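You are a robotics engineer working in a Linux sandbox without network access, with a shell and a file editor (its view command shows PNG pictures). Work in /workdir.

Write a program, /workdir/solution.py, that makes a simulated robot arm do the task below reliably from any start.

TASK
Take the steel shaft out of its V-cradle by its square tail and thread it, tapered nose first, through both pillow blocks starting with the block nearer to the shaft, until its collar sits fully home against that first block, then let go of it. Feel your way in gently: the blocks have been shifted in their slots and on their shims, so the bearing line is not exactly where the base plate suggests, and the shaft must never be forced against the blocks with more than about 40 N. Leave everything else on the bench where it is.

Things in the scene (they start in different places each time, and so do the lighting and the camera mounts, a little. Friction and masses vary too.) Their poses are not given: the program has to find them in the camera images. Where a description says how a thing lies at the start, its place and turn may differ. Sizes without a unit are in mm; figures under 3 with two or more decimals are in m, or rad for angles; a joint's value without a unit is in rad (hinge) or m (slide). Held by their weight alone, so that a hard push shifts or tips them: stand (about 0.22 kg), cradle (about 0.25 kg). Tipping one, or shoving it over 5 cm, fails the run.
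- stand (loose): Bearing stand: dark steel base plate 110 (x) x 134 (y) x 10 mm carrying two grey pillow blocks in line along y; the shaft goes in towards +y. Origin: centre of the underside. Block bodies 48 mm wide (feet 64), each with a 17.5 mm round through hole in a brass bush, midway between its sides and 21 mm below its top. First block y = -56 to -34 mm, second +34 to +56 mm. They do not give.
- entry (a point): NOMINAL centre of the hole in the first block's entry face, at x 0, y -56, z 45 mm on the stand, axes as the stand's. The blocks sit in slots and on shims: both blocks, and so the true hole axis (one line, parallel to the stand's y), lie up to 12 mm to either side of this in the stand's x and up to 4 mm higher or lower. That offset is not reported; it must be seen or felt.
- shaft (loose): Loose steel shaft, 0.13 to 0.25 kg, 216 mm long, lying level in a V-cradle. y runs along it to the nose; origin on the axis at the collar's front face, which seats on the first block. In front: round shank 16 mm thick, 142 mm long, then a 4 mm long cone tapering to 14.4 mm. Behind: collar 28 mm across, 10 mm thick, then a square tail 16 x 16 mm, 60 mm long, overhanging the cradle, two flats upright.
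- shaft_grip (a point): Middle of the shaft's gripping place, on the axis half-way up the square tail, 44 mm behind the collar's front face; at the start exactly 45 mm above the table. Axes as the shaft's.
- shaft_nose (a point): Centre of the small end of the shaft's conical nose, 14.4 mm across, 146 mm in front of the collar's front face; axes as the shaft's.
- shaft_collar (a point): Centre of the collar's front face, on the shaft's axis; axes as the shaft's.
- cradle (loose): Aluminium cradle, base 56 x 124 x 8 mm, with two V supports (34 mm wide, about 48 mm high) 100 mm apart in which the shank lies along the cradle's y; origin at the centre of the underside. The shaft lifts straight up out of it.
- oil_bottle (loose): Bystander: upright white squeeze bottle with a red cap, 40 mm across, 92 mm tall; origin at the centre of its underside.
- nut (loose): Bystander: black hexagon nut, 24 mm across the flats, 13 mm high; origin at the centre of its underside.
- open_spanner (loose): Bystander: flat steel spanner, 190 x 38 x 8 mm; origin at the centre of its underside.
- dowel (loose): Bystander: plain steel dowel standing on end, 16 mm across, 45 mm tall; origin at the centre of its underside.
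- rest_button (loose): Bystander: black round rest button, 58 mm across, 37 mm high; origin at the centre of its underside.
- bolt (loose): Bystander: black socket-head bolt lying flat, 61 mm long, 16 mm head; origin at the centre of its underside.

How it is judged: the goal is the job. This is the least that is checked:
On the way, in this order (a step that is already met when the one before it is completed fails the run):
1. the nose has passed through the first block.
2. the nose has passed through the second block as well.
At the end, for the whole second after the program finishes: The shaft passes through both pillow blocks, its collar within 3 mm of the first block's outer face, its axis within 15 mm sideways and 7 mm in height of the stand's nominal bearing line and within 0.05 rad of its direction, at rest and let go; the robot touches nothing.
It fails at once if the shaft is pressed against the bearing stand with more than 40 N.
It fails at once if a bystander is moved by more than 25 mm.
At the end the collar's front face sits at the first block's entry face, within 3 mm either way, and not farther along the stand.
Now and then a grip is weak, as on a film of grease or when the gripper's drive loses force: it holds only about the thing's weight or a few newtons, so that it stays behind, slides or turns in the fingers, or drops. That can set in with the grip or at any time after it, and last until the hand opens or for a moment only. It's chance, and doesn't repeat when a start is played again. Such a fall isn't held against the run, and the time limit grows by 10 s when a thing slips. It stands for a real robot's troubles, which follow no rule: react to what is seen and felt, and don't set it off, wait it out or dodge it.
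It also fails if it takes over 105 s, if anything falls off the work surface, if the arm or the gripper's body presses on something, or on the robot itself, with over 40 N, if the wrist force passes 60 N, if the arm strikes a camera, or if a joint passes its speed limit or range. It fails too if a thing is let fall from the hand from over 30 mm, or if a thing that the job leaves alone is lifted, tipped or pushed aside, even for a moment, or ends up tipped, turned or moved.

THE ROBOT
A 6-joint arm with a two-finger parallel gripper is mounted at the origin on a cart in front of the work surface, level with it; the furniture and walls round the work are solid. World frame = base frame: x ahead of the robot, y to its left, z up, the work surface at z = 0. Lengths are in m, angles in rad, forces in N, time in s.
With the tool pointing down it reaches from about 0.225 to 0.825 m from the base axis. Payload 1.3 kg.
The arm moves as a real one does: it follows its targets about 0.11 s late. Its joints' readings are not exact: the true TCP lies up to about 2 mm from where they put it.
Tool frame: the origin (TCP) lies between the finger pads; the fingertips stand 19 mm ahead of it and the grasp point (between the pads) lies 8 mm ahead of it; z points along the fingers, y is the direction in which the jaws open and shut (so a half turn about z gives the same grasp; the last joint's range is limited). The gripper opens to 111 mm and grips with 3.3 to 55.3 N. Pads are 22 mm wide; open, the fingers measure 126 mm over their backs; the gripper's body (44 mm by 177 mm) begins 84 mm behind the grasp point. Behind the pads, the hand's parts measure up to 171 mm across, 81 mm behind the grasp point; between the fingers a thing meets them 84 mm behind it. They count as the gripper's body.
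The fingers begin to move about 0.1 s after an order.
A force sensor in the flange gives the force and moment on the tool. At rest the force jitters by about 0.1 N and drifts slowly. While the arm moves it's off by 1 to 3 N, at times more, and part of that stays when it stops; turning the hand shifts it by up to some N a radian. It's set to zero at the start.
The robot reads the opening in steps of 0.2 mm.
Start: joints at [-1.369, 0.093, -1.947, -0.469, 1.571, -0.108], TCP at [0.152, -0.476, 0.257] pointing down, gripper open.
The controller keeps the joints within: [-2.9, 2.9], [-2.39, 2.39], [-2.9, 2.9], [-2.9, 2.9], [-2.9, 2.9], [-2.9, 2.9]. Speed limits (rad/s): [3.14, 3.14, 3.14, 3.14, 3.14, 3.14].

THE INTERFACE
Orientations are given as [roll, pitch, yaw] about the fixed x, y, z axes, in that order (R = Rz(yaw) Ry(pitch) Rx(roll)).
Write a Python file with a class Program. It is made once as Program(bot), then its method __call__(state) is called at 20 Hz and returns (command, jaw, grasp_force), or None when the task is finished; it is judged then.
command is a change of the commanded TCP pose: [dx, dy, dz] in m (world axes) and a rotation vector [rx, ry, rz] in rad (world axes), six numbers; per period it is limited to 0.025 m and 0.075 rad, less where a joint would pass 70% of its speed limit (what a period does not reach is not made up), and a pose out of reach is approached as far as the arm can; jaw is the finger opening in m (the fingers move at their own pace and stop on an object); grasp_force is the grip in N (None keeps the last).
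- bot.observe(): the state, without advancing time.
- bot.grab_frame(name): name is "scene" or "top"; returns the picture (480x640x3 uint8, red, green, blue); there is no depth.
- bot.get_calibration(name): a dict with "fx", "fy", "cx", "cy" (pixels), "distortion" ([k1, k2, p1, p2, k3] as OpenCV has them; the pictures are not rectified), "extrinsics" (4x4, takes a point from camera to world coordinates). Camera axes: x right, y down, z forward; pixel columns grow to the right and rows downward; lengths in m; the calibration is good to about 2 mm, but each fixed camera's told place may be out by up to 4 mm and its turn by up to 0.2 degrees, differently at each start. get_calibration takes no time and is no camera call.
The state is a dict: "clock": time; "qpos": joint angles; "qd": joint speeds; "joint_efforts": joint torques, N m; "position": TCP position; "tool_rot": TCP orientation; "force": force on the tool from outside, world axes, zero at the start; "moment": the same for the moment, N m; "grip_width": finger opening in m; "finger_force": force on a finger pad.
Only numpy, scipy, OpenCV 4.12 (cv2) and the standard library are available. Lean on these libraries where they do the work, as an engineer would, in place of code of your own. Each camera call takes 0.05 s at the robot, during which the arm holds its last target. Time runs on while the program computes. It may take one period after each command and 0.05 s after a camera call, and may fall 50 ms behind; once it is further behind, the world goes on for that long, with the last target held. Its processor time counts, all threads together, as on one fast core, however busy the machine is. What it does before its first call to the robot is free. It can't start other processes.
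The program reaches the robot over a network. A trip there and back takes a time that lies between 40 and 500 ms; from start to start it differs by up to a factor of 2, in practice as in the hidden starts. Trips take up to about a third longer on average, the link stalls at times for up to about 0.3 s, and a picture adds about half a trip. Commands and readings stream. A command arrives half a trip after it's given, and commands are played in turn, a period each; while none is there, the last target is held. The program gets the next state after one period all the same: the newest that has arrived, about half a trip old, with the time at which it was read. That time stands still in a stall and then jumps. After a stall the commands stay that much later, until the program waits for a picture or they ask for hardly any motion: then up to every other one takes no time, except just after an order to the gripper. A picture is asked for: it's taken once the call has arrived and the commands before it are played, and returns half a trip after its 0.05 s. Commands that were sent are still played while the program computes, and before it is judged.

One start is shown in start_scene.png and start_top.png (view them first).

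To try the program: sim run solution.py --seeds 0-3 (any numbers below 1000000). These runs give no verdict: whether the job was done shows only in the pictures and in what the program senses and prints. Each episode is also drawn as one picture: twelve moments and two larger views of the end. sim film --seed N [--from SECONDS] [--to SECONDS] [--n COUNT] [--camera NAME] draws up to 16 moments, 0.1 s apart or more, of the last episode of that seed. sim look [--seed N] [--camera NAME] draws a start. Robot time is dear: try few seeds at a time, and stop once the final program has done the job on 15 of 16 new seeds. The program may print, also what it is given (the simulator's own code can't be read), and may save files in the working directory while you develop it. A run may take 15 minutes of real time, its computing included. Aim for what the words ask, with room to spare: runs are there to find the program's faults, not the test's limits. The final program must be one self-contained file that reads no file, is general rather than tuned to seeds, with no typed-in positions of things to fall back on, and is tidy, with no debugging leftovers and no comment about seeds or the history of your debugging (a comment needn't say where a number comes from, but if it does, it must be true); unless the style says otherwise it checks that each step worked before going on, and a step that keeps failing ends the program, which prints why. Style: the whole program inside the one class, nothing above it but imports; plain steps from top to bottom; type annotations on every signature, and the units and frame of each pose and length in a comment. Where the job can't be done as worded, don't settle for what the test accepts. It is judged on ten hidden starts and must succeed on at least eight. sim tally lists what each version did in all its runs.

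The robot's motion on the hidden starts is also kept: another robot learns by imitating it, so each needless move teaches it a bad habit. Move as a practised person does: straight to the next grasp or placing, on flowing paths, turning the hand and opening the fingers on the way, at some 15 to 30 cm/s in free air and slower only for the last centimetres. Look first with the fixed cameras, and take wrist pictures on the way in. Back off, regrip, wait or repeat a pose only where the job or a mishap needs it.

View /workdir/start_scene.png

View /workdir/start_top.png

```bash
cd /workdir; ls -la; sim --help; sim run --help; sim look --help; sim film --help; nproc; python3 -V
```

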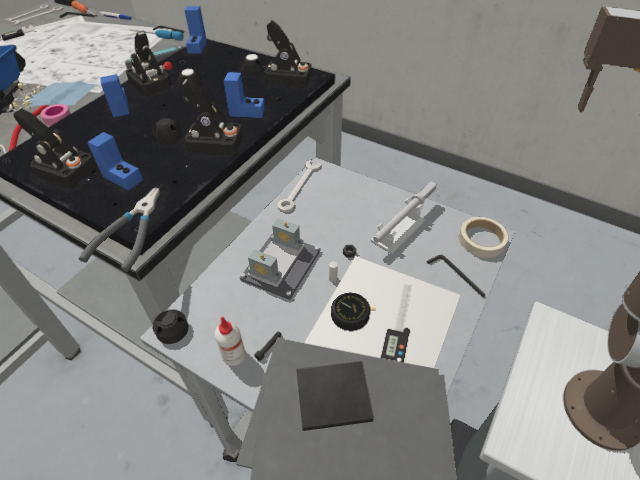

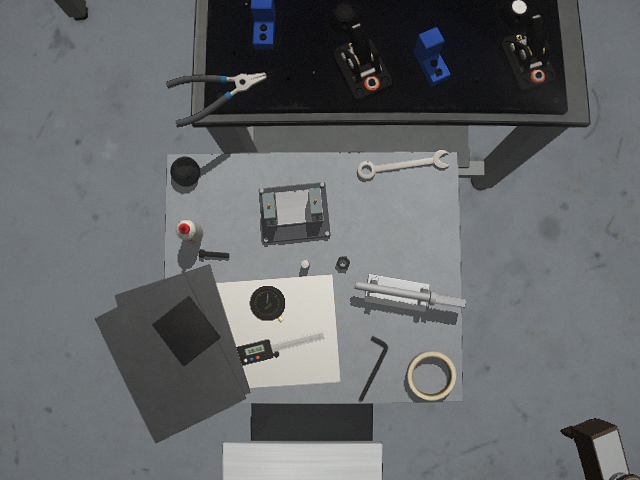

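```text
total 840
drwxr-xr-x  3 agent agent   4096 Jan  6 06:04 .
drwxr-xr-x 23 root  root    4096 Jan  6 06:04 ..
drwxr-xr-x  2 agent agent   4096 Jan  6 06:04 pics
-rw-r--r--  1 agent agent 382479 Jan  1  1970 start_scene.png
-rw-r--r--  1 agent agent 458825 Jan  1  1970 start_top.png
usage: sim [-h] {run,look,film,tally} ...

positional arguments:
  {run,look,film,tally}

options:
  -h, --help            show this help message and exit
usage: sim run [-h] [--seeds SEEDS] [--film] program

positional arguments:
  program

options:
  -h, --help     show this help message and exit
  --seeds SEEDS
  --film
usage: sim look [-h] [--seed SEED] [--camera CAMERA]

options:
  -h, --help       show this help message and exit
  --seed SEED
  --camera CAMERA
usage: sim film [-h] [--seed SEED] [--from START] [--to STOP] [--n N]
                [--camera CAMERA]

options:
  -h, --help       show this help message and exit
  --seed SEED
  --from START
  --to STOP
  --n N
  --camera CAMERA
4
Python 3.13.15
```

```bash
cd /workdir; ls pics; for s in 0 1 2 3; do sim look --seed $s; done; sim look --seed 0 --camera top; ls -la pics; sim tally; python3 -c "import cv2, scipy, numpy; print(cv2.__version__, scipy.__version__, numpy.__version__)"; pip list 2>/dev/null
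```

```text
picture: /workdir/pics/look_1.png
picture: /workdir/pics/look_2.png
picture: /workdir/pics/look_3.png
picture: /workdir/pics/look_4.png
picture: /workdir/pics/look_5.png
total 1956
drwxr-xr-x 2 agent agent   4096 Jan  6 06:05 .
drwxr-xr-x 3 agent agent   4096 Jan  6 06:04 ..
-rw-r--r-- 1 agent agent 367816 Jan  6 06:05 look_1.png
-rw-r--r-- 1 agent agent 381722 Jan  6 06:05 look_2.png
-rw-r--r-- 1 agent agent 385395 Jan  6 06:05 look_3.png
-rw-r--r-- 1 agent agent 386800 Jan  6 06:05 look_4.png
-rw-r--r-- 1 agent agent 461637 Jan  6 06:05 look_5.png
no runs yet
4.12.0 1.16.1 2.3.5
```

```bash
cd /workdir; mkdir -p data; cat > grab.py <<'E'
import numpy as np, cv2, pickle, os, time
class Program:
    def __init__(self, bot):
        self.bot=bot
    def __call__(self, state):
        b=self.bot
        d={'state':state}
        for n in ('scene','top'):
            d[n]=[b.grab_frame(n) for _ in range(2)]
            d['cal_'+n]=b.get_calibration(n)
        k=len([f for f in os.listdir('/workdir/data') if f.endswith('.pkl')])
        pickle.dump(d,open('/workdir/data/g%d_%d.pkl'%(k,int(time.time()*1000)%100000),'wb'))
        print(k,state, b.observe()['clock']); print(d['cal_scene'],d['cal_top'])
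        return None
E
time sim run grab.py --seeds 0-1; ls data
```

```bash
cd /workdir; python3 -c "
import cv2,numpy as np
im=[cv2.imread(f'pics/look_{i}.png') for i in range(1,5)]
cv2.imwrite('m.png',np.vstack([np.hstack(im[:2]),np.hstack(im[2:])]))"
```

View /workdir/m.png

```text
seed 0: ran (2.45 s)
  peaks (forces smoothed over 0.04 s; joint_speed as a share of its limit): {'wrist_N': 0.04, 'joint_speed': 0.0}
  printed:
    1 {'clock': 0.0, 'qpos': array([-1.36925811,  0.09281753, -1.95406457, -0.45949875,  1.57203277,
           -0.1076485 ]), 'qd': array([ 0.00034513, -0.00103534, -0.00192121, -0.00060622, -0.00120706,
           -0.00011128]), 'joint_efforts': array([ 6.46837210e-03, -1.64884531e+01,  7.97980971e+00, -1.59090026e+00,
           -1.36832530e-03,  3.07884878e-03]), 'position': array([ 0.15147515, -0.47186315,  0.25283217]), 'tool_rot': array([-3.13858109,  0.01635816, -1.26159523]), 'force': array([0., 0., 0.]), 'moment': array([-7.59758902e-05, -1.06900505e-03,  6.46652271e-04]), 'finger_force': 0.0, 'grip_width': 0.1111} 1.0667
    {'fx': 452.91300506955764, 'fy': 452.91300506955764, 'cx': 323.364651645993, 'cy': 240.50915938175913, 'distortion': array([-0.0610799,  0.       ,  0.       ,  0.       ,  0.       ]), 'extrinsics': array([[-0.87980056, -0.33949   ,  0.33271237,  0.24058511],
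           [-0.47502694,  0.65345651, -0.58935897,  0.45045975],
           [-0.01733159, -0.67656569, -0.7361783 ,  0.69080205],
           [ 0.        ,  0.        ,  0.        ,  1.        ]])} {'fx': 685.7195405296565, 'fy': 685.7195405296565, 'cx': 318.52048252152014, 'cy': 233.66596340274393, 'distortion': array([-0.23480634,  0.        ,  0.        ,  0.        ,  0.        ]), 'extrinsics': array([[ 0.00409862, -0.99651677,  0.08329182,  0.44834287],
           [-0.99998995, -0.00423583, -0.00147074, -0.02550538],
           [ 0.00181842, -0.08328496, -0.99652411,  1.3686    ],
           [ 0.        ,  0.        ,  0.        ,  1.        ]])}
seed 1: ran (2.43 s)
  peaks (forces smoothed over 0.04 s; joint_speed as a share of its limit): {'wrist_N': 0.04, 'joint_speed': 0.0}
  printed:
    0 {'clock': 0.0, 'qpos': array([-1.36923617,  0.09283764, -1.95409517, -0.45952059,  1.57203896,
           -0.10759047]), 'qd': array([-1.05970361e-03, -4.50307951e-05, -1.62158880e-03,  1.54722041e-04,
            2.70214613e-03,  1.66129122e-03]), 'joint_efforts': array([ 8.12533982e-03, -1.64984728e+01,  7.98359149e+00, -1.58976552e+00,
            7.07521342e-03,  7.13796651e-03]), 'position': array([ 0.15148563, -0.47185408,  0.25281174]), 'tool_rot': array([-3.13857278,  0.01638636, -1.26163128]), 'force': array([0., 0., 0.]), 'moment': array([0.01239038, 0.00825977, 0.00466883]), 'finger_force': 0.0, 'grip_width': 0.1111} 1.05
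    {'fx': 452.91300506955764, 'fy': 452.91300506955764, 'cx': 323.364651645993, 'cy': 240.50915938175913, 'distortion': array([-0.0610799,  0.       ,  0.       ,  0.       ,  0.       ]), 'extrinsics': array([[-0.84742924, -0.3902856 ,  0.35991782,  0.25589098],
           [-0.53089666,  0.62745561, -0.56960354,  0.46826039],
           [-0.0035244 , -0.67377786, -0.73892555,  0.69538662],
           [ 0.        ,  0.        ,  0.        ,  1.        ]])} {'fx': 685.7195405296565, 'fy': 685.7195405296565, 'cx': 318.52048252152014, 'cy': 233.66596340274393, 'distortion': array([-0.23480634,  0.        ,  0.        ,  0.        ,  0.        ]), 'extrinsics': array([[-0.0193631 , -0.99809638,  0.05855492,  0.45059265],
           [-0.99978981,  0.01893469, -0.00786238, -0.03695095],
           [ 0.0067387 , -0.05869485, -0.99825323,  1.36570423],
           [ 0.        ,  0.        ,  0.        ,  1.        ]])}
2 run
g0_47546.pkl
g1_49688.pkl

real	0m16.409s
user	0m0.031s
sys	0m0.008s
```

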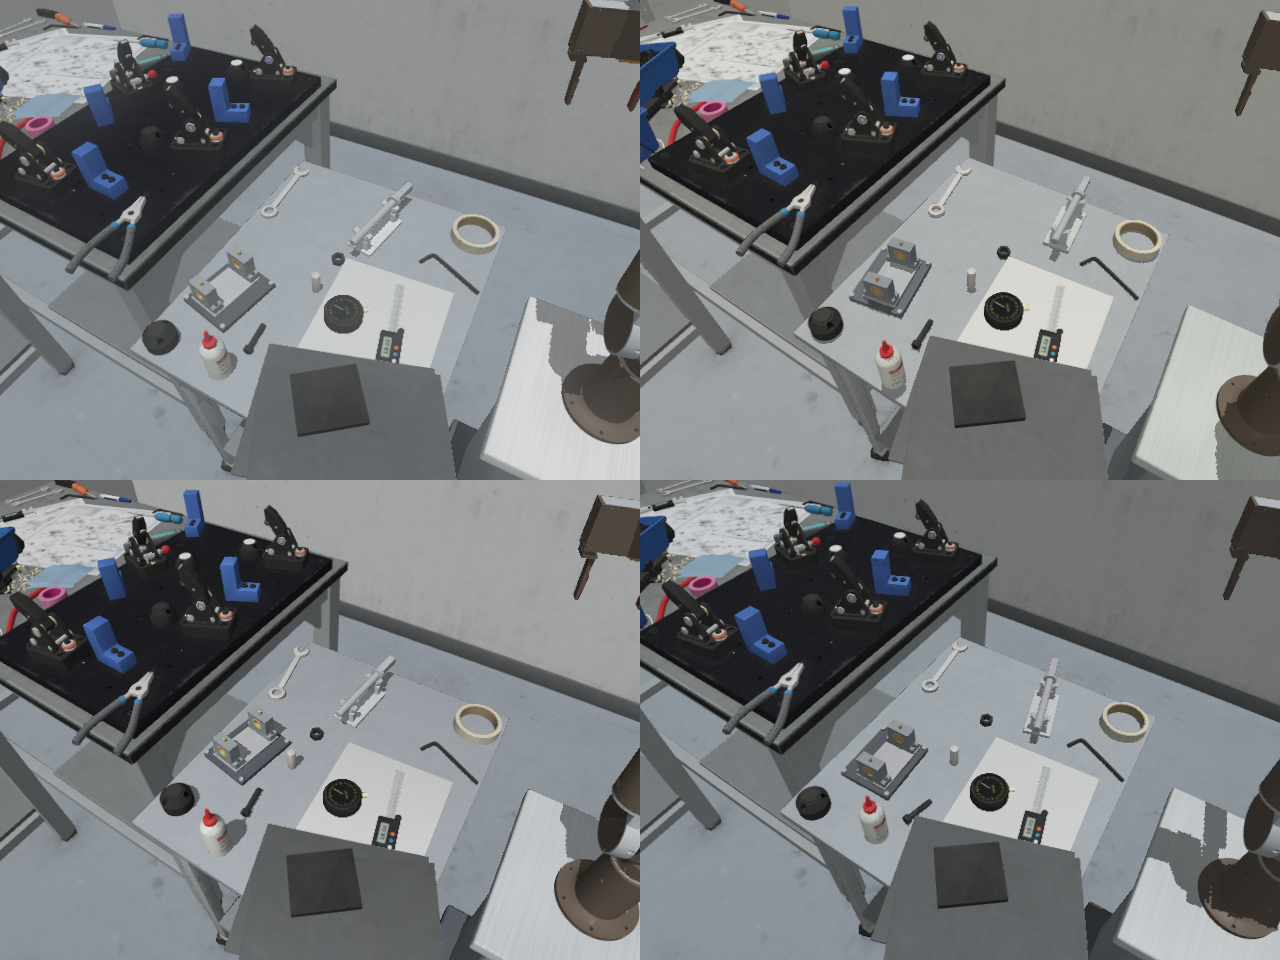

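```bash
cd /workdir; cat > grab.py <<'E'
import numpy as np, cv2, pickle, os, time
class Program:
    def __init__(self, bot):
        self.bot=bot
    def __call__(self, state):
        b=self.bot
        d={'state':state}
        for n in ('scene','top'):
            d[n]=[b.grab_frame(n)]
            d['cal_'+n]=b.get_calibration(n)
        k='%.4f'%d['cal_top']['extrinsics'][0,3]+'_%.4f'%d['cal_top']['extrinsics'][1,3]
        pickle.dump(d,open('/workdir/data/h%s.pkl'%(k),'wb'))
        print('FILE',k, b.observe()['clock'])
        return None
E
sim run grab.py --seeds 2-15 > log.txt; grep -E "seed|FILE" log.txt | paste - - | awk '{gsub(":","",$2); print $2,$7,$8; system("mv data/h"$7".pkl data/s"$2".pkl")}'; mv data/g1_*.pkl data/s0.pkl; mv data/g0_*.pkl data/s1.pkl; ls data
python3 -c "
import cv2,numpy as np,pickle
T=[];S=[]
for i in range(16):
    d=pickle.load(open(f'data/s{i}.pkl','rb'))
    T.append(d['top'][0][130:370,160:500,::-1]); S.append(d['scene'][0][140:380,140:480,::-1])
for n,L in (('t',T),('s',S)):
    cv2.imwrite(n+'.png',cv2.resize(np.vstack([np.hstack(L[i:i+4]) for i in range(0,16,4)]),None,fx=1.4,fy=1.4,interpolation=cv2.INTER_CUBIC))
"
```

View /workdir/t.png

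View /workdir/s.png

```text
2 0.4351_-0.0435 0.35
3 0.4506_-0.0441 0.3417
4 0.4524_-0.0385 0.4833
5 0.4262_-0.0379 0.4583
6 0.4348_-0.0571 0.5333
7 s of
8 0.4251_-0.0305 0.4667
9 0.4225_-0.0438 0.5417
10 0.4386_-0.0404 0.3833
11 0.4282_-0.0393 0.4833
12 0.4318_-0.0459 0.3667
13 0.4500_-0.0526 0.5667
14 0.4262_-0.0439 0.4417
15 0.4286_-0.0532 0.475
h0.4524_-0.0270.pkl
s0.pkl
s1.pkl
s10.pkl
s11.pkl
s12.pkl
s13.pkl
s14.pkl
s15.pkl
s2.pkl
s3.pkl
s4.pkl
s5.pkl
s6.pkl
s8.pkl
s9.pkl
mv: cannot stat 'data/hs.pkl': No such file or directory
Traceback (most recent call last):
  File "<string>", line 5, in <module>
    d=pickle.load(open(f'data/s{i}.pkl','rb'))
                  ~~~~^^^^^^^^^^^^^^^^^^^^^^^
FileNotFoundError: [Errno 2] No such file or directory: 'data/s7.pkl'
```

```text
The path /workdir/t.png does not exist. Please provide a valid path.
```

```text
The path /workdir/s.png does not exist. Please provide a valid path.
```

```bash
cd /workdir; grep -A5 "seed 7" log.txt; mv data/h0.45*.pkl data/s7.pkl
python3 -c "
import cv2,numpy as np,pickle
T=[];S=[]
for i in range(16):
    d=pickle.load(open(f'data/s{i}.pkl','rb'))
    T.append(d['top'][0][130:370,160:500,::-1]); S.append(d['scene'][0][140:380,140:480,::-1])
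for n,L in (('t',T),('s',S)):
    cv2.imwrite(n+'.png',cv2.resize(np.vstack([np.hstack(L[i:i+4]) for i in range(0,16,4)]),None,fx=1.4,fy=1.4,interpolation=cv2.INTER_CUBIC))
"
```

View /workdir/t.png

View /workdir/s.png

```text
seed 7: ran (1.92 s, 0.07 s of it while the program computed)
  peaks (forces smoothed over 0.04 s; joint_speed as a share of its limit): {'wrist_N': 0.04, 'joint_speed': 0.0}
  printed:
    FILE 0.4524_-0.0270 0.5417
seed 8: ran (1.83 s)
  peaks (forces smoothed over 0.04 s; joint_speed as a share of its limit): {'wrist_N': 0.04, 'joint_speed': 0.0}
```

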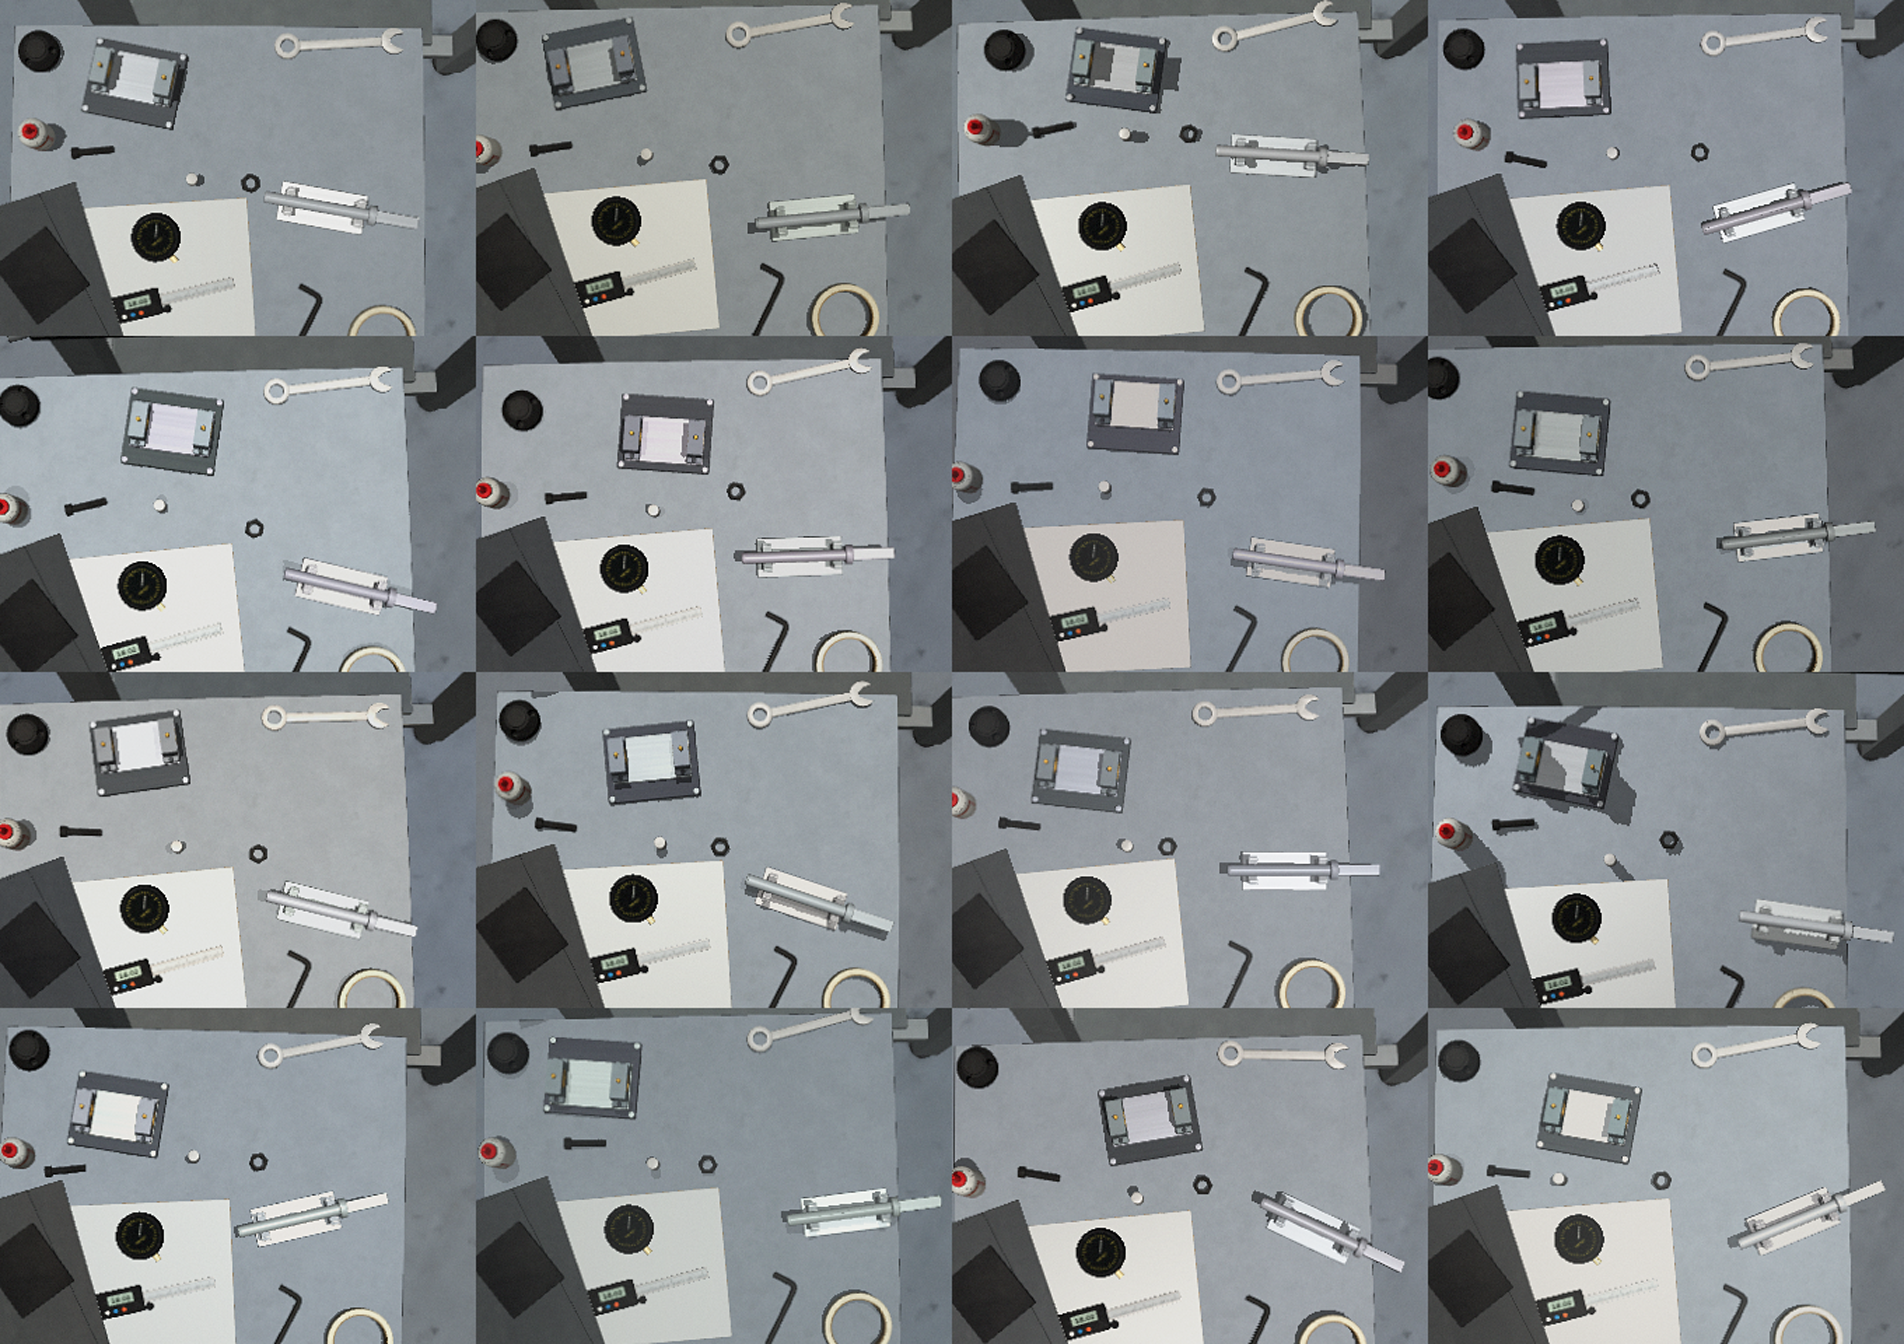

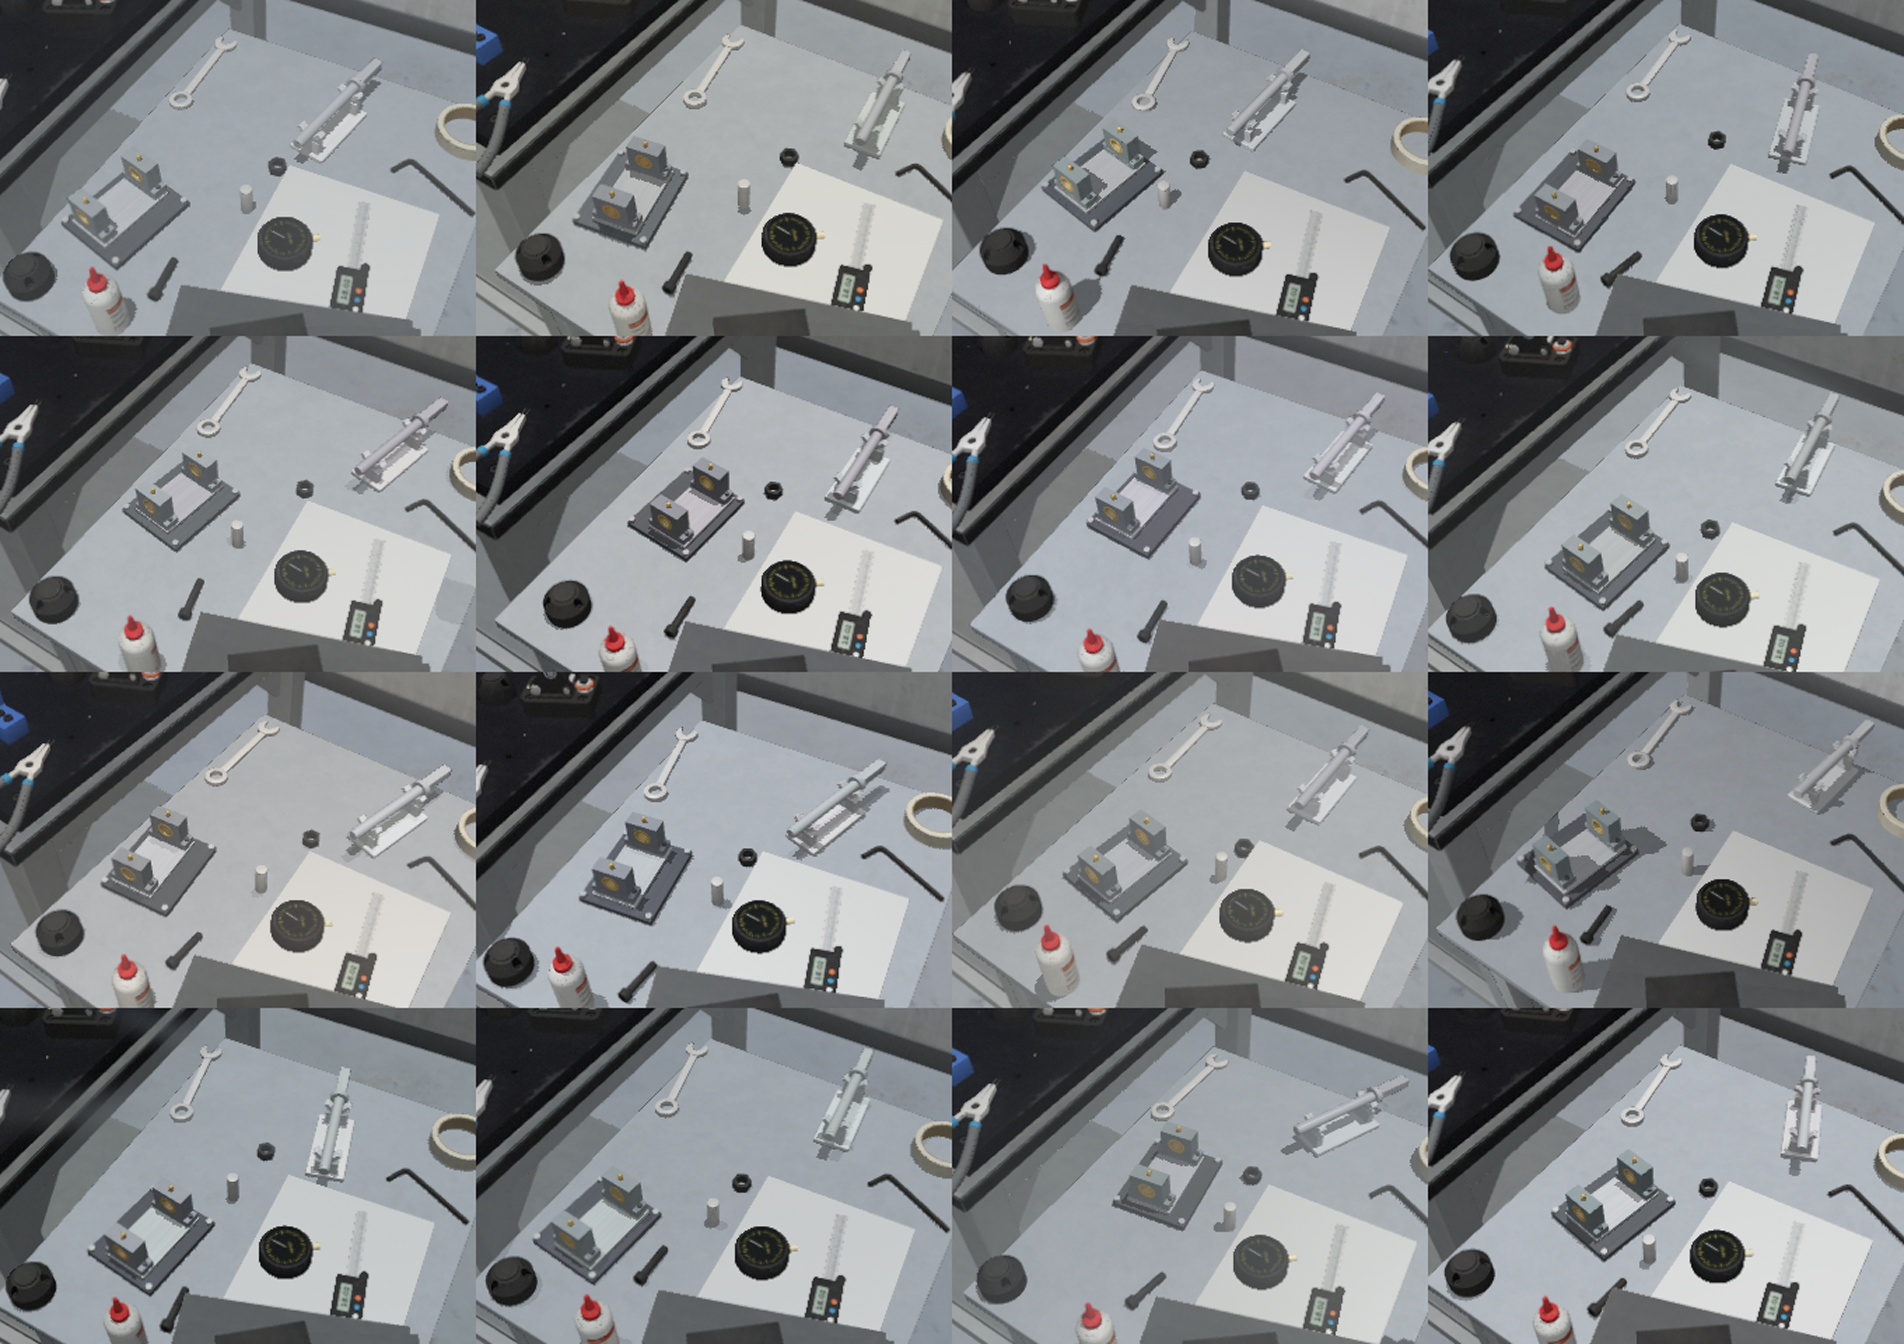

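```bash
cd /workdir; python3 -c "
import cv2,numpy as np,pickle
def crop(i,n,cx,cy,w,h,f):
    d=pickle.load(open(f'data/s{i}.pkl','rb'))
    im=d[n][0][cy-h//2:cy+h//2,cx-w//2:cx+w//2,::-1]
    return cv2.resize(im,None,fx=f,fy=f,interpolation=cv2.INTER_NEAREST)
a=np.hstack([crop(0,'top',256,189,100,90,9),crop(0,'scene',230,288,100,90,9)])
b=np.hstack([crop(9,'top',286,192,100,90,9),crop(9,'scene',255,278,100,90,9)])
cv2.imwrite('m.png',np.vstack([a,b]))
a=np.hstack([crop(0,'top',404,278,130,90,7),crop(0,'scene',380,218,130,90,7)])
b=np.hstack([crop(1,'top',414,285,130,90,7),crop(1,'scene',425,218,130,90,7)])
cv2.imwrite('m2.png',np.vstack([a,b]))
d=pickle.load(open(f'data/s0.pkl','rb'))
x=d['top'][0].astype(float)-d['top'][1]; print(x.std(), x[...,0].std())
"
```

View /workdir/m.png

View /workdir/m2.png

```text
3.229047985864061 3.193303810597372
```

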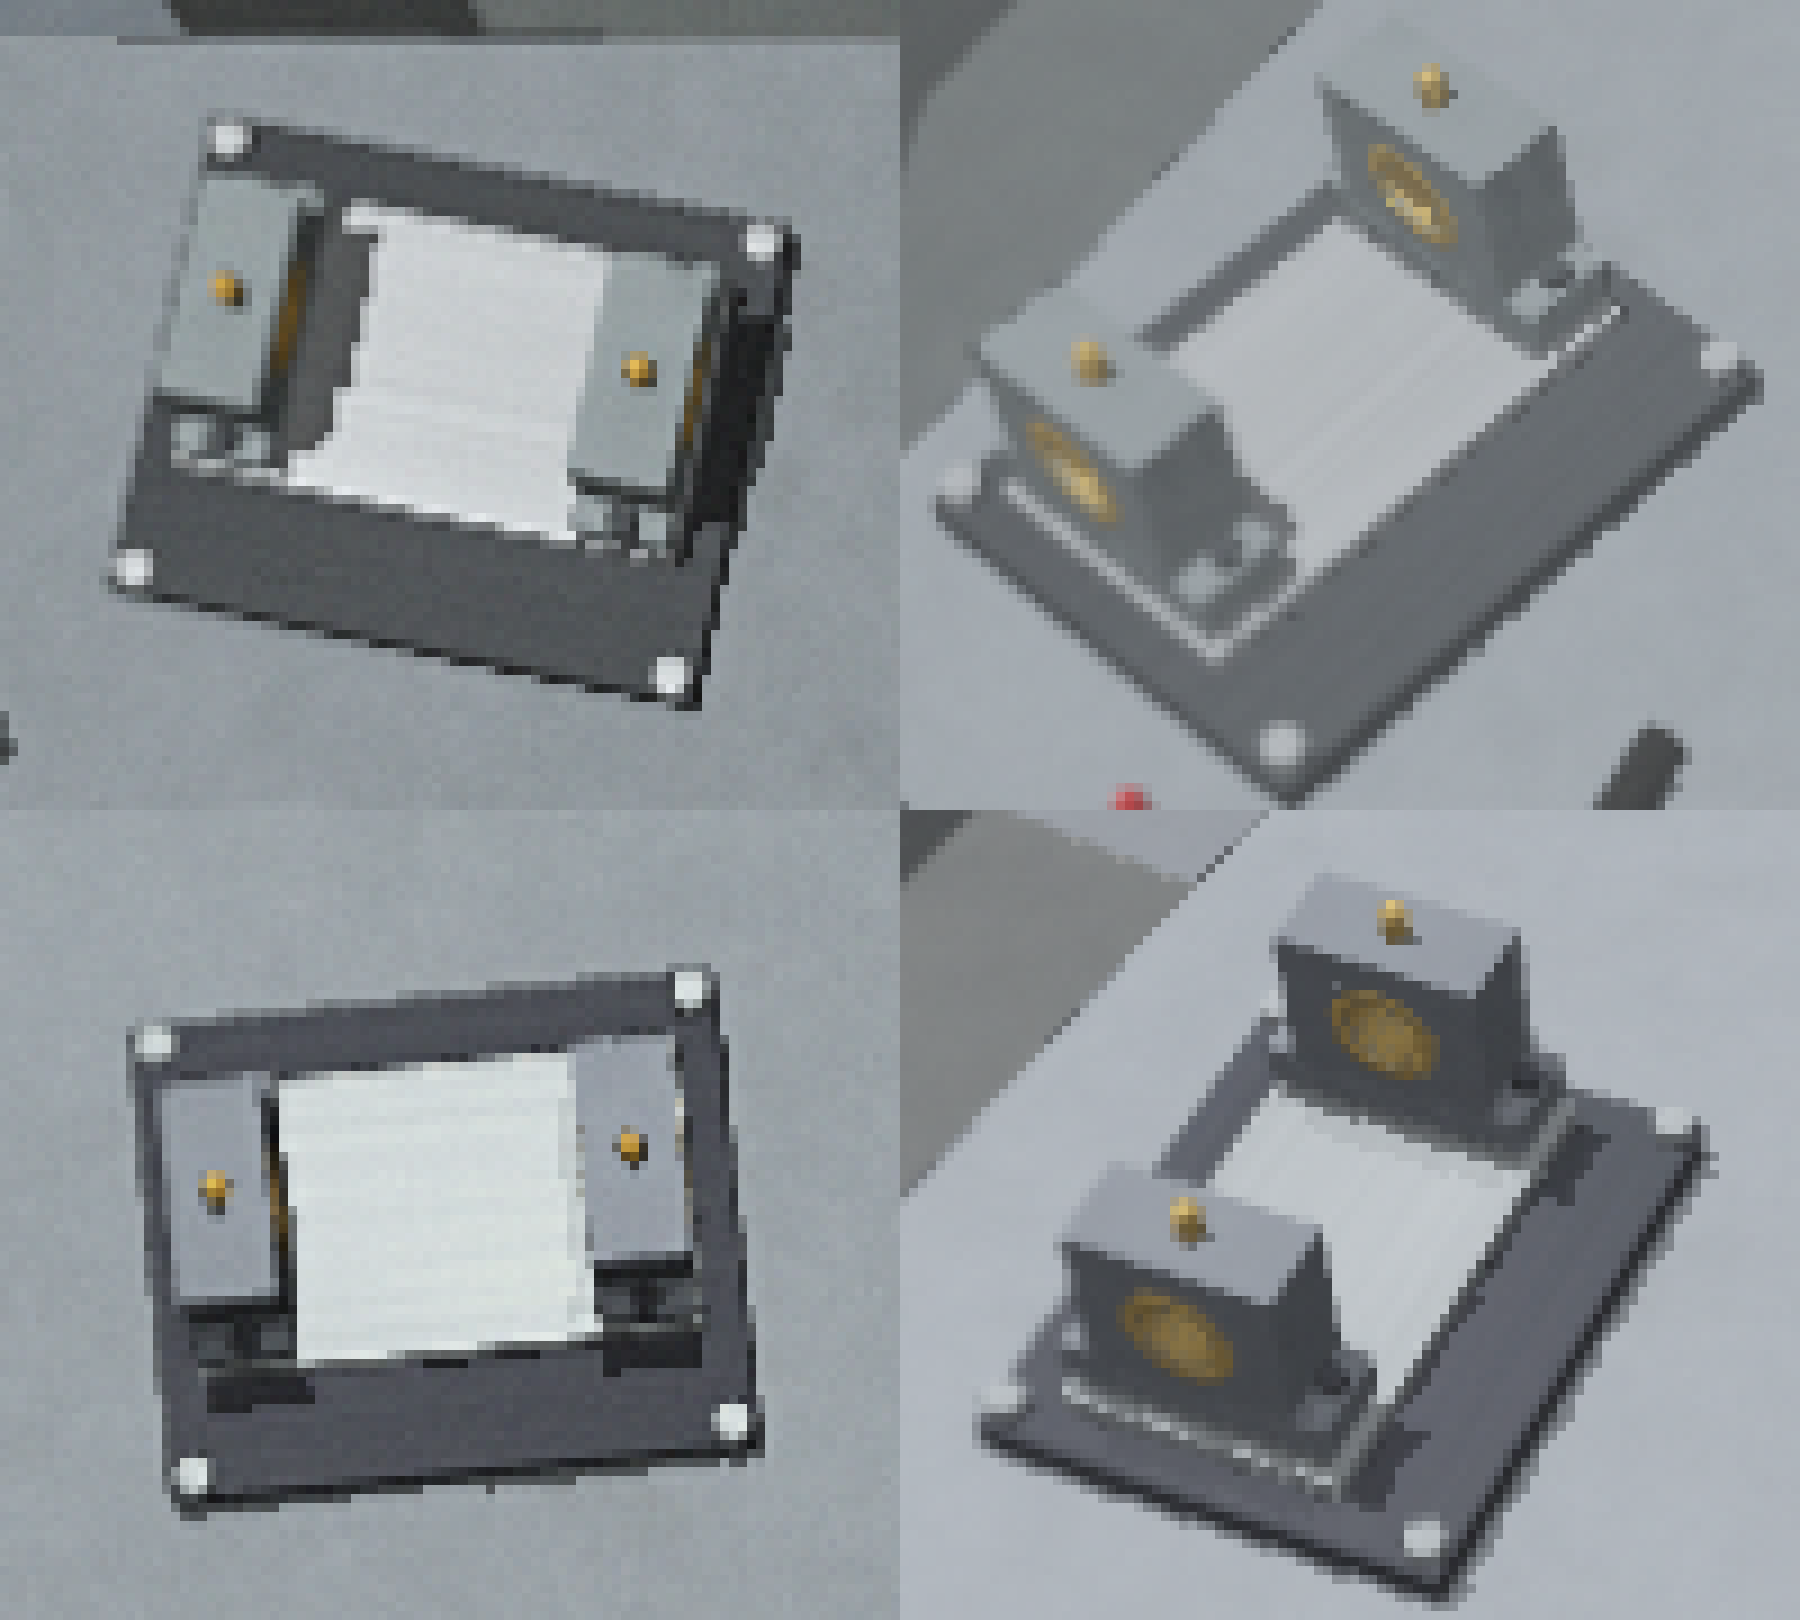

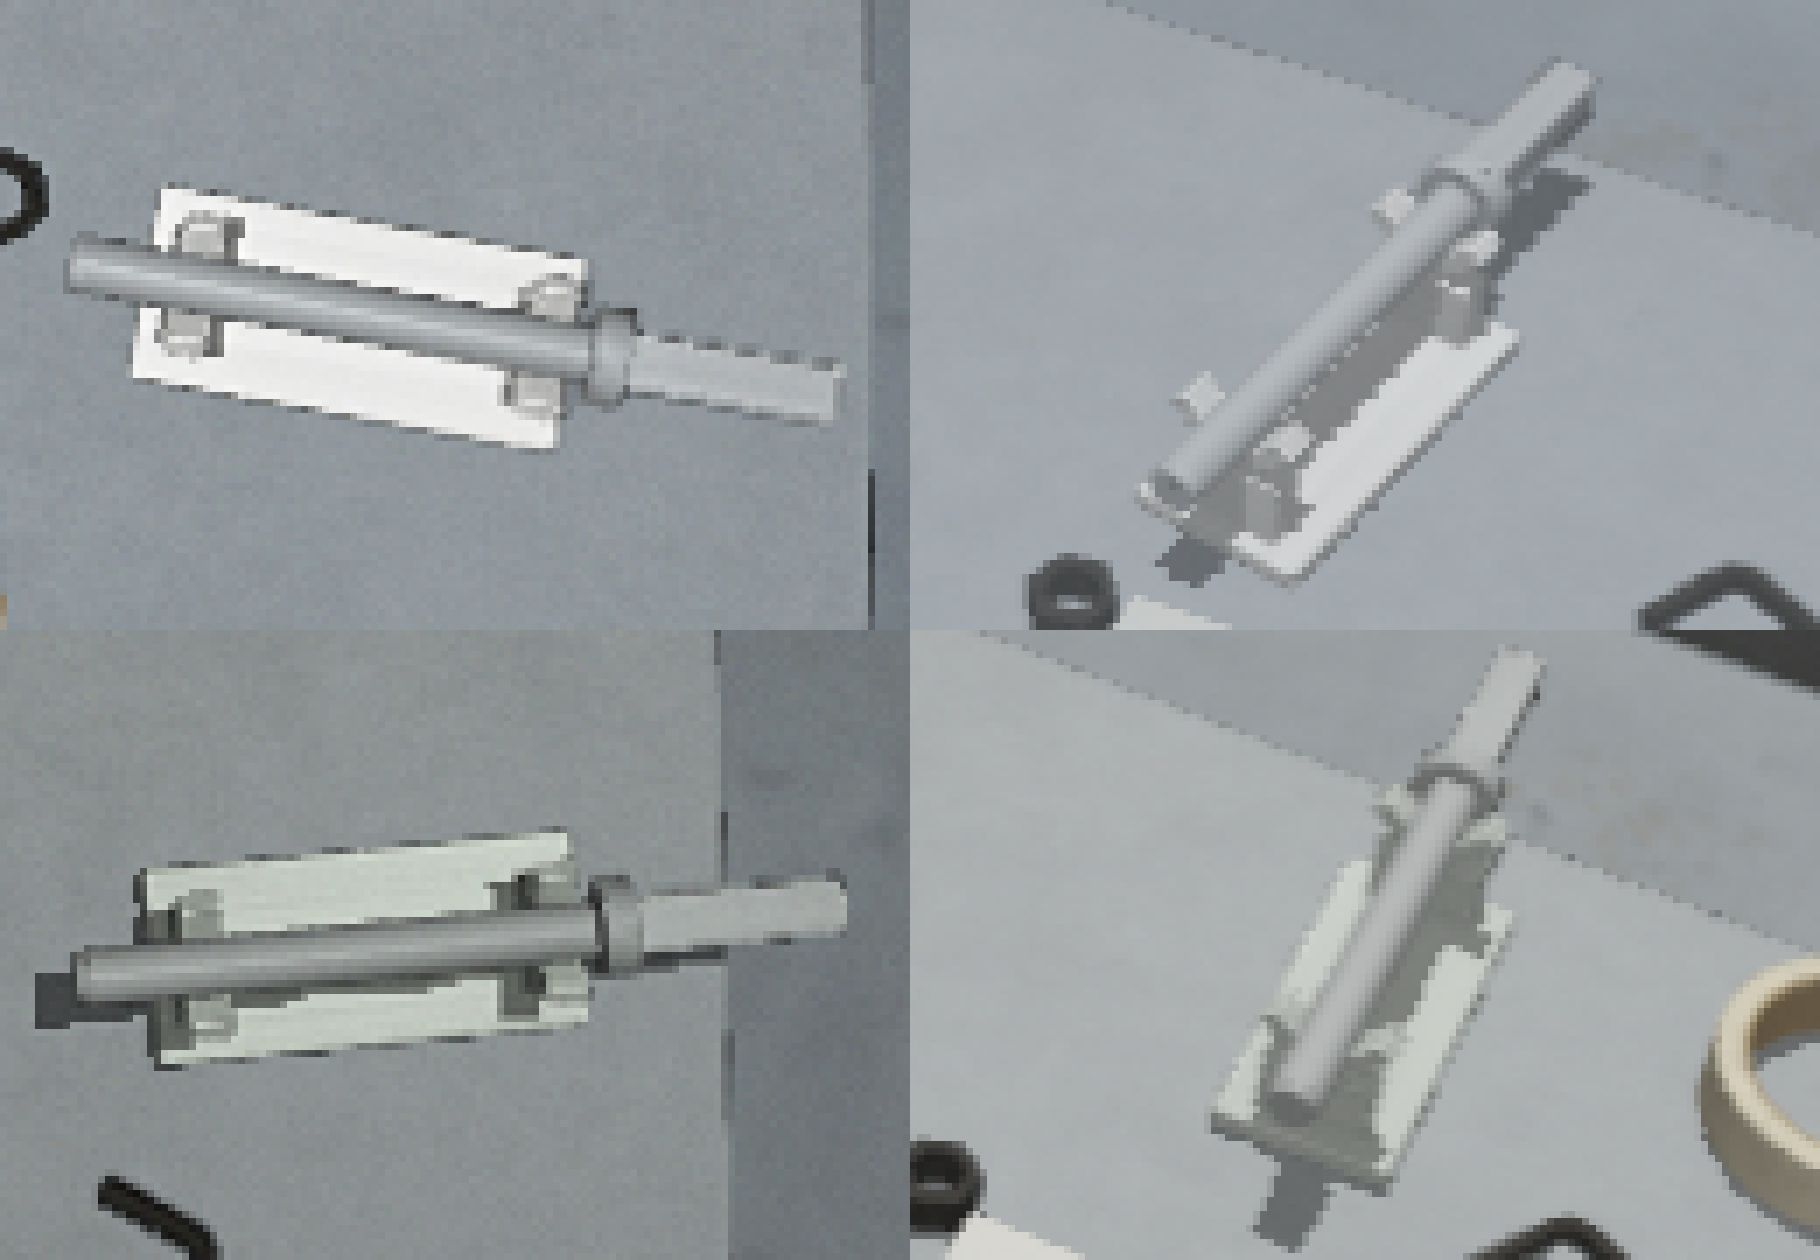

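```bash
cd /workdir; cat > vis0.py <<'E'
import cv2,numpy as np,pickle,time
def load(i): return pickle.load(open(f'data/s{i}.pkl','rb'))
def proj(cal,P):
    E=cal['extrinsics']; q=(P-E[:3,3])@E[:3,:3]
    x=q[...,:2]/q[...,2:]; r=(x*x).sum(-1,keepdims=True)
    x=x*(1+cal['distortion'][0]*r)
    return x*[cal['fx'],cal['fy']]+[cal['cx'],cal['cy']]
def Rz(a): c,s=np.cos(a),np.sin(a); return np.array([[c,-s,0],[s,c,0],[0,0,1]])
def rect(im,cal,o,yaw,xs,ys,z):
    X,Y=np.meshgrid(xs,ys,indexing='ij'); P=np.stack([X,Y,np.full_like(X,z)],-1)@Rz(yaw).T+[o[0],o[1],0]
    uv=proj(cal,P).astype(np.float32)
    return cv2.remap(im,uv,None,cv2.INTER_CUBIC)
def back(cal,uv,z):
    K=np.array([[cal['fx'],0,cal['cx']],[0,cal['fy'],cal['cy']],[0,0,1]])
    x=cv2.undistortPoints(np.array(uv,float).reshape(-1,1,2),K,cal['distortion']).reshape(-1,2)
    E=cal['extrinsics']; d=np.c_[x,np.ones(len(x))]@E[:3,:3].T
    return E[:3,3]+d*((z-E[2,3])/d[:,2])[:,None]
if __name__=='__main__':
    for i,o,pts in ((0,(206,144),[(228,138),(760,243),(670,675),(133,568)]),(9,(236,147),[(152,233),(690,178),(733,612),(190,665)])):
        d=load(i); P=back(d['cal_top'],np.array(pts)/9-.5+o,0.012); print(P, np.linalg.norm(P-np.roll(P,1,0),axis=1))
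    d=load(0)
    print(back(d['cal_top'],np.array([(68,265),(595,355),(838,393),(160,187),(588,260),(555,448),(133,374)])/7-.5+(339,233),np.array([.045,.045,.053,.008,.008,.008,.008])))
    np.set_printoptions(linewidth=250)
    print(d['top'][0][262:286,385:400,1])
    print(d['top'][0][170:181,226:238,0].astype(int)-d['top'][0][170:181,226:238,2])
    print(d['scene'][0][205:225,365:390,1])
E
python3 vis0.py
```

```text
[[0.71242249 0.14995482 0.012     ]
 [0.68859962 0.03031893 0.012     ]
 [0.59169632 0.04939957 0.012     ]
 [0.61524224 0.1693787  0.012     ]] [0.09910241 0.12198473 0.09876396 0.12226775]
[[ 0.67664524  0.11195103  0.012     ]
 [ 0.69010526 -0.0101734   0.012     ]
 [ 0.5910299  -0.02104561  0.012     ]
 [ 0.57792537  0.10111168  0.012     ]] [0.09931315 0.12286394 0.09967012 0.12285818]
[[ 0.48813233 -0.0850778   0.045     ]
 [ 0.46342798 -0.23141072  0.045     ]
 [ 0.45268597 -0.29823247  0.053     ]
 [ 0.51146978 -0.11286497  0.008     ]
 [ 0.49091866 -0.23525957  0.008     ]
 [ 0.43741072 -0.2255948   0.008     ]
 [ 0.45840076 -0.10523222  0.008     ]]
[[155 152 152 148 150 153 151 152 152 151 155 148 150 147 149]
 [114  90 124 130 148 149 151 148 152 150 148 151 150 149 152]
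 [239 236 227 227 188 132 114 135 129 145 145 149 149 151 152]
 [235 234 233 234 236 239 237 233 220 207 143 123  95 120 129]
 [235 236 235 235 234 235 236 235 233 235 237 239 235 229 214]
 [235 236 236 235 234 234 235 235 236 235 234 235 236 236 234]
 [232 230 231 232 233 235 234 235 235 235 234 234 234 235 236]
 [233 233 232 233 231 231 231 230 230 232 233 234 234 234 234]
 [236 233 233 233 234 233 233 234 232 231 232 230 230 230 231]
 [240 240 238 237 237 236 234 233 233 233 233 233 232 232 231]
 [207 214 243 243 243 240 238 237 238 237 237 234 235 231 234]
 [126 124 113 102 122 209 216 243 243 242 242 238 237 237 237]
 [154 149 146 140 131 127 125 117 102  91 130 208 218 243 243]
 [168 168 165 163 161 157 151 145 142 137 128 124 114 104  87]
 [196 187 178 176 170 170 168 167 163 162 157 157 152 148 144]
 [188 192 194 201 204 199 194 184 176 174 171 167 168 166 163]
 [173 169 176 177 182 186 190 198 203 201 200 198 190 180 173]
 [152 155 159 162 166 165 171 169 178 182 183 187 189 196 202]
 [119 127 134 141 143 152 152 157 160 163 163 169 170 173 177]
 [196 197 146  90 103 113 121 130 134 143 146 150 153 155 162]
 [238 238 241 241 242 236 203 199 154 102 119 123 129 137 140]
 [238 238 237 238 237 238 238 238 241 241 243 235 193 153 135]
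 [234 236 235 237 237 236 236 237 237 239 237 237 239 240 241]
 [232 231 231 232 233 236 236 235 236 236 237 237 238 237 238]]
[[-11 -13 -14 -12 -11 -12 -11 -10 -10 -13 -12 -13]
 [-10 -10 -13 -14 -13 -16 -13 -12 -13 -15 -14 -13]
 [-12 -10 -14 -14 -14 -14 -13 -12 -12 -14 -13 -12]
 [-11 -14 -14 -18 -13 -13 -15 -14 -11 -12 -14 -13]
 [-12 -12 -15   8  52  38  -7 -15 -14 -15 -13 -10]
 [-11 -13 -18  41 132 112  25 -12 -15 -13 -14  -3]
 [-13 -13 -18  26 108 106  45  -7 -13 -11 -13   2]
 [-14 -11 -14  -7  26  42  13 -10 -15 -11 -14  13]
 [-12 -11 -12 -18 -13  -8  -8 -12 -14 -14 -10  35]
 [-14 -14 -13 -11 -12 -12 -12 -11 -12 -14  -6  46]
 [-12 -13 -13 -13 -10 -11 -11 -11 -11 -15   0  55]]
[[166 167 167 166 166 165 166 166 167 167 166 166 166 166 167 168 165 153 151 167 177 182 184 183 179]
 [166 166 167 166 166 168 166 167 168 167 166 165 167 167 167 167 167 163 155 177 182 184 183 179 174]
 [167 166 166 166 167 168 167 167 167 167 165 166 166 168 169 169 167 164 176 182 184 183 179 173 166]
 [166 167 166 167 167 167 167 168 168 167 166 166 166 166 167 167 165 177 182 185 183 180 174 166 156]
 [168 169 168 168 167 168 167 168 168 168 168 167 166 168 167 166 177 182 184 183 179 174 166 158 143]
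 [168 168 167 167 168 168 168 167 167 167 166 166 166 166 166 177 182 184 184 179 174 167 157 143 123]
 [168 167 167 167 168 169 169 168 167 167 166 167 167 165 177 183 185 183 180 174 167 158 143 123 122]
 [167 168 167 169 168 168 168 168 168 168 168 166 165 177 183 185 183 180 174 167 157 144 123 122 132]
 [167 167 167 168 169 167 169 169 169 169 168 166 177 183 184 183 180 174 167 158 142 124 121 128 129]
 [167 168 168 169 170 169 168 168 169 167 165 177 183 185 183 179 174 167 159 143 123 120 128 127 129]
 [168 168 169 171 171 169 169 169 167 166 178 184 185 183 180 174 167 158 143 124 120 129 130 128 127]
 [167 168 169 170 170 170 170 169 167 176 183 185 183 179 174 166 158 143 124 122 128 128 128 129 130]
 [168 168 169 170 169 170 168 167 177 183 185 183 180 174 167 158 145 123 121 127 128 129 129 129 129]
 [168 169 169 168 169 168 168 176 183 184 183 180 174 167 159 144 125 123 131 130 128 128 128 129 133]
 [168 168 167 168 168 167 176 183 185 183 180 175 167 158 145 136 160 132 130 131 131 130 129 128 133]
 [166 165 165 167 166 176 183 185 184 179 175 168 159 144 136 160 134 132 132 131 131 131 131 129 134]
 [166 166 166 166 177 183 185 184 180 174 167 159 145 126 123 132 131 132 132 130 130 131 131 158 206]
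 [167 166 166 178 183 185 184 180 175 167 158 144 136 160 131 132 131 132 131 131 130 130 158 210 213]
 [166 167 177 184 185 183 180 175 167 159 145 136 160 132 131 131 131 131 132 131 130 158 210 213 213]
 [165 177 183 185 183 180 176 167 159 145 126 124 131 130 131 132 130 130 132 129 157 210 213 213 212]]
```

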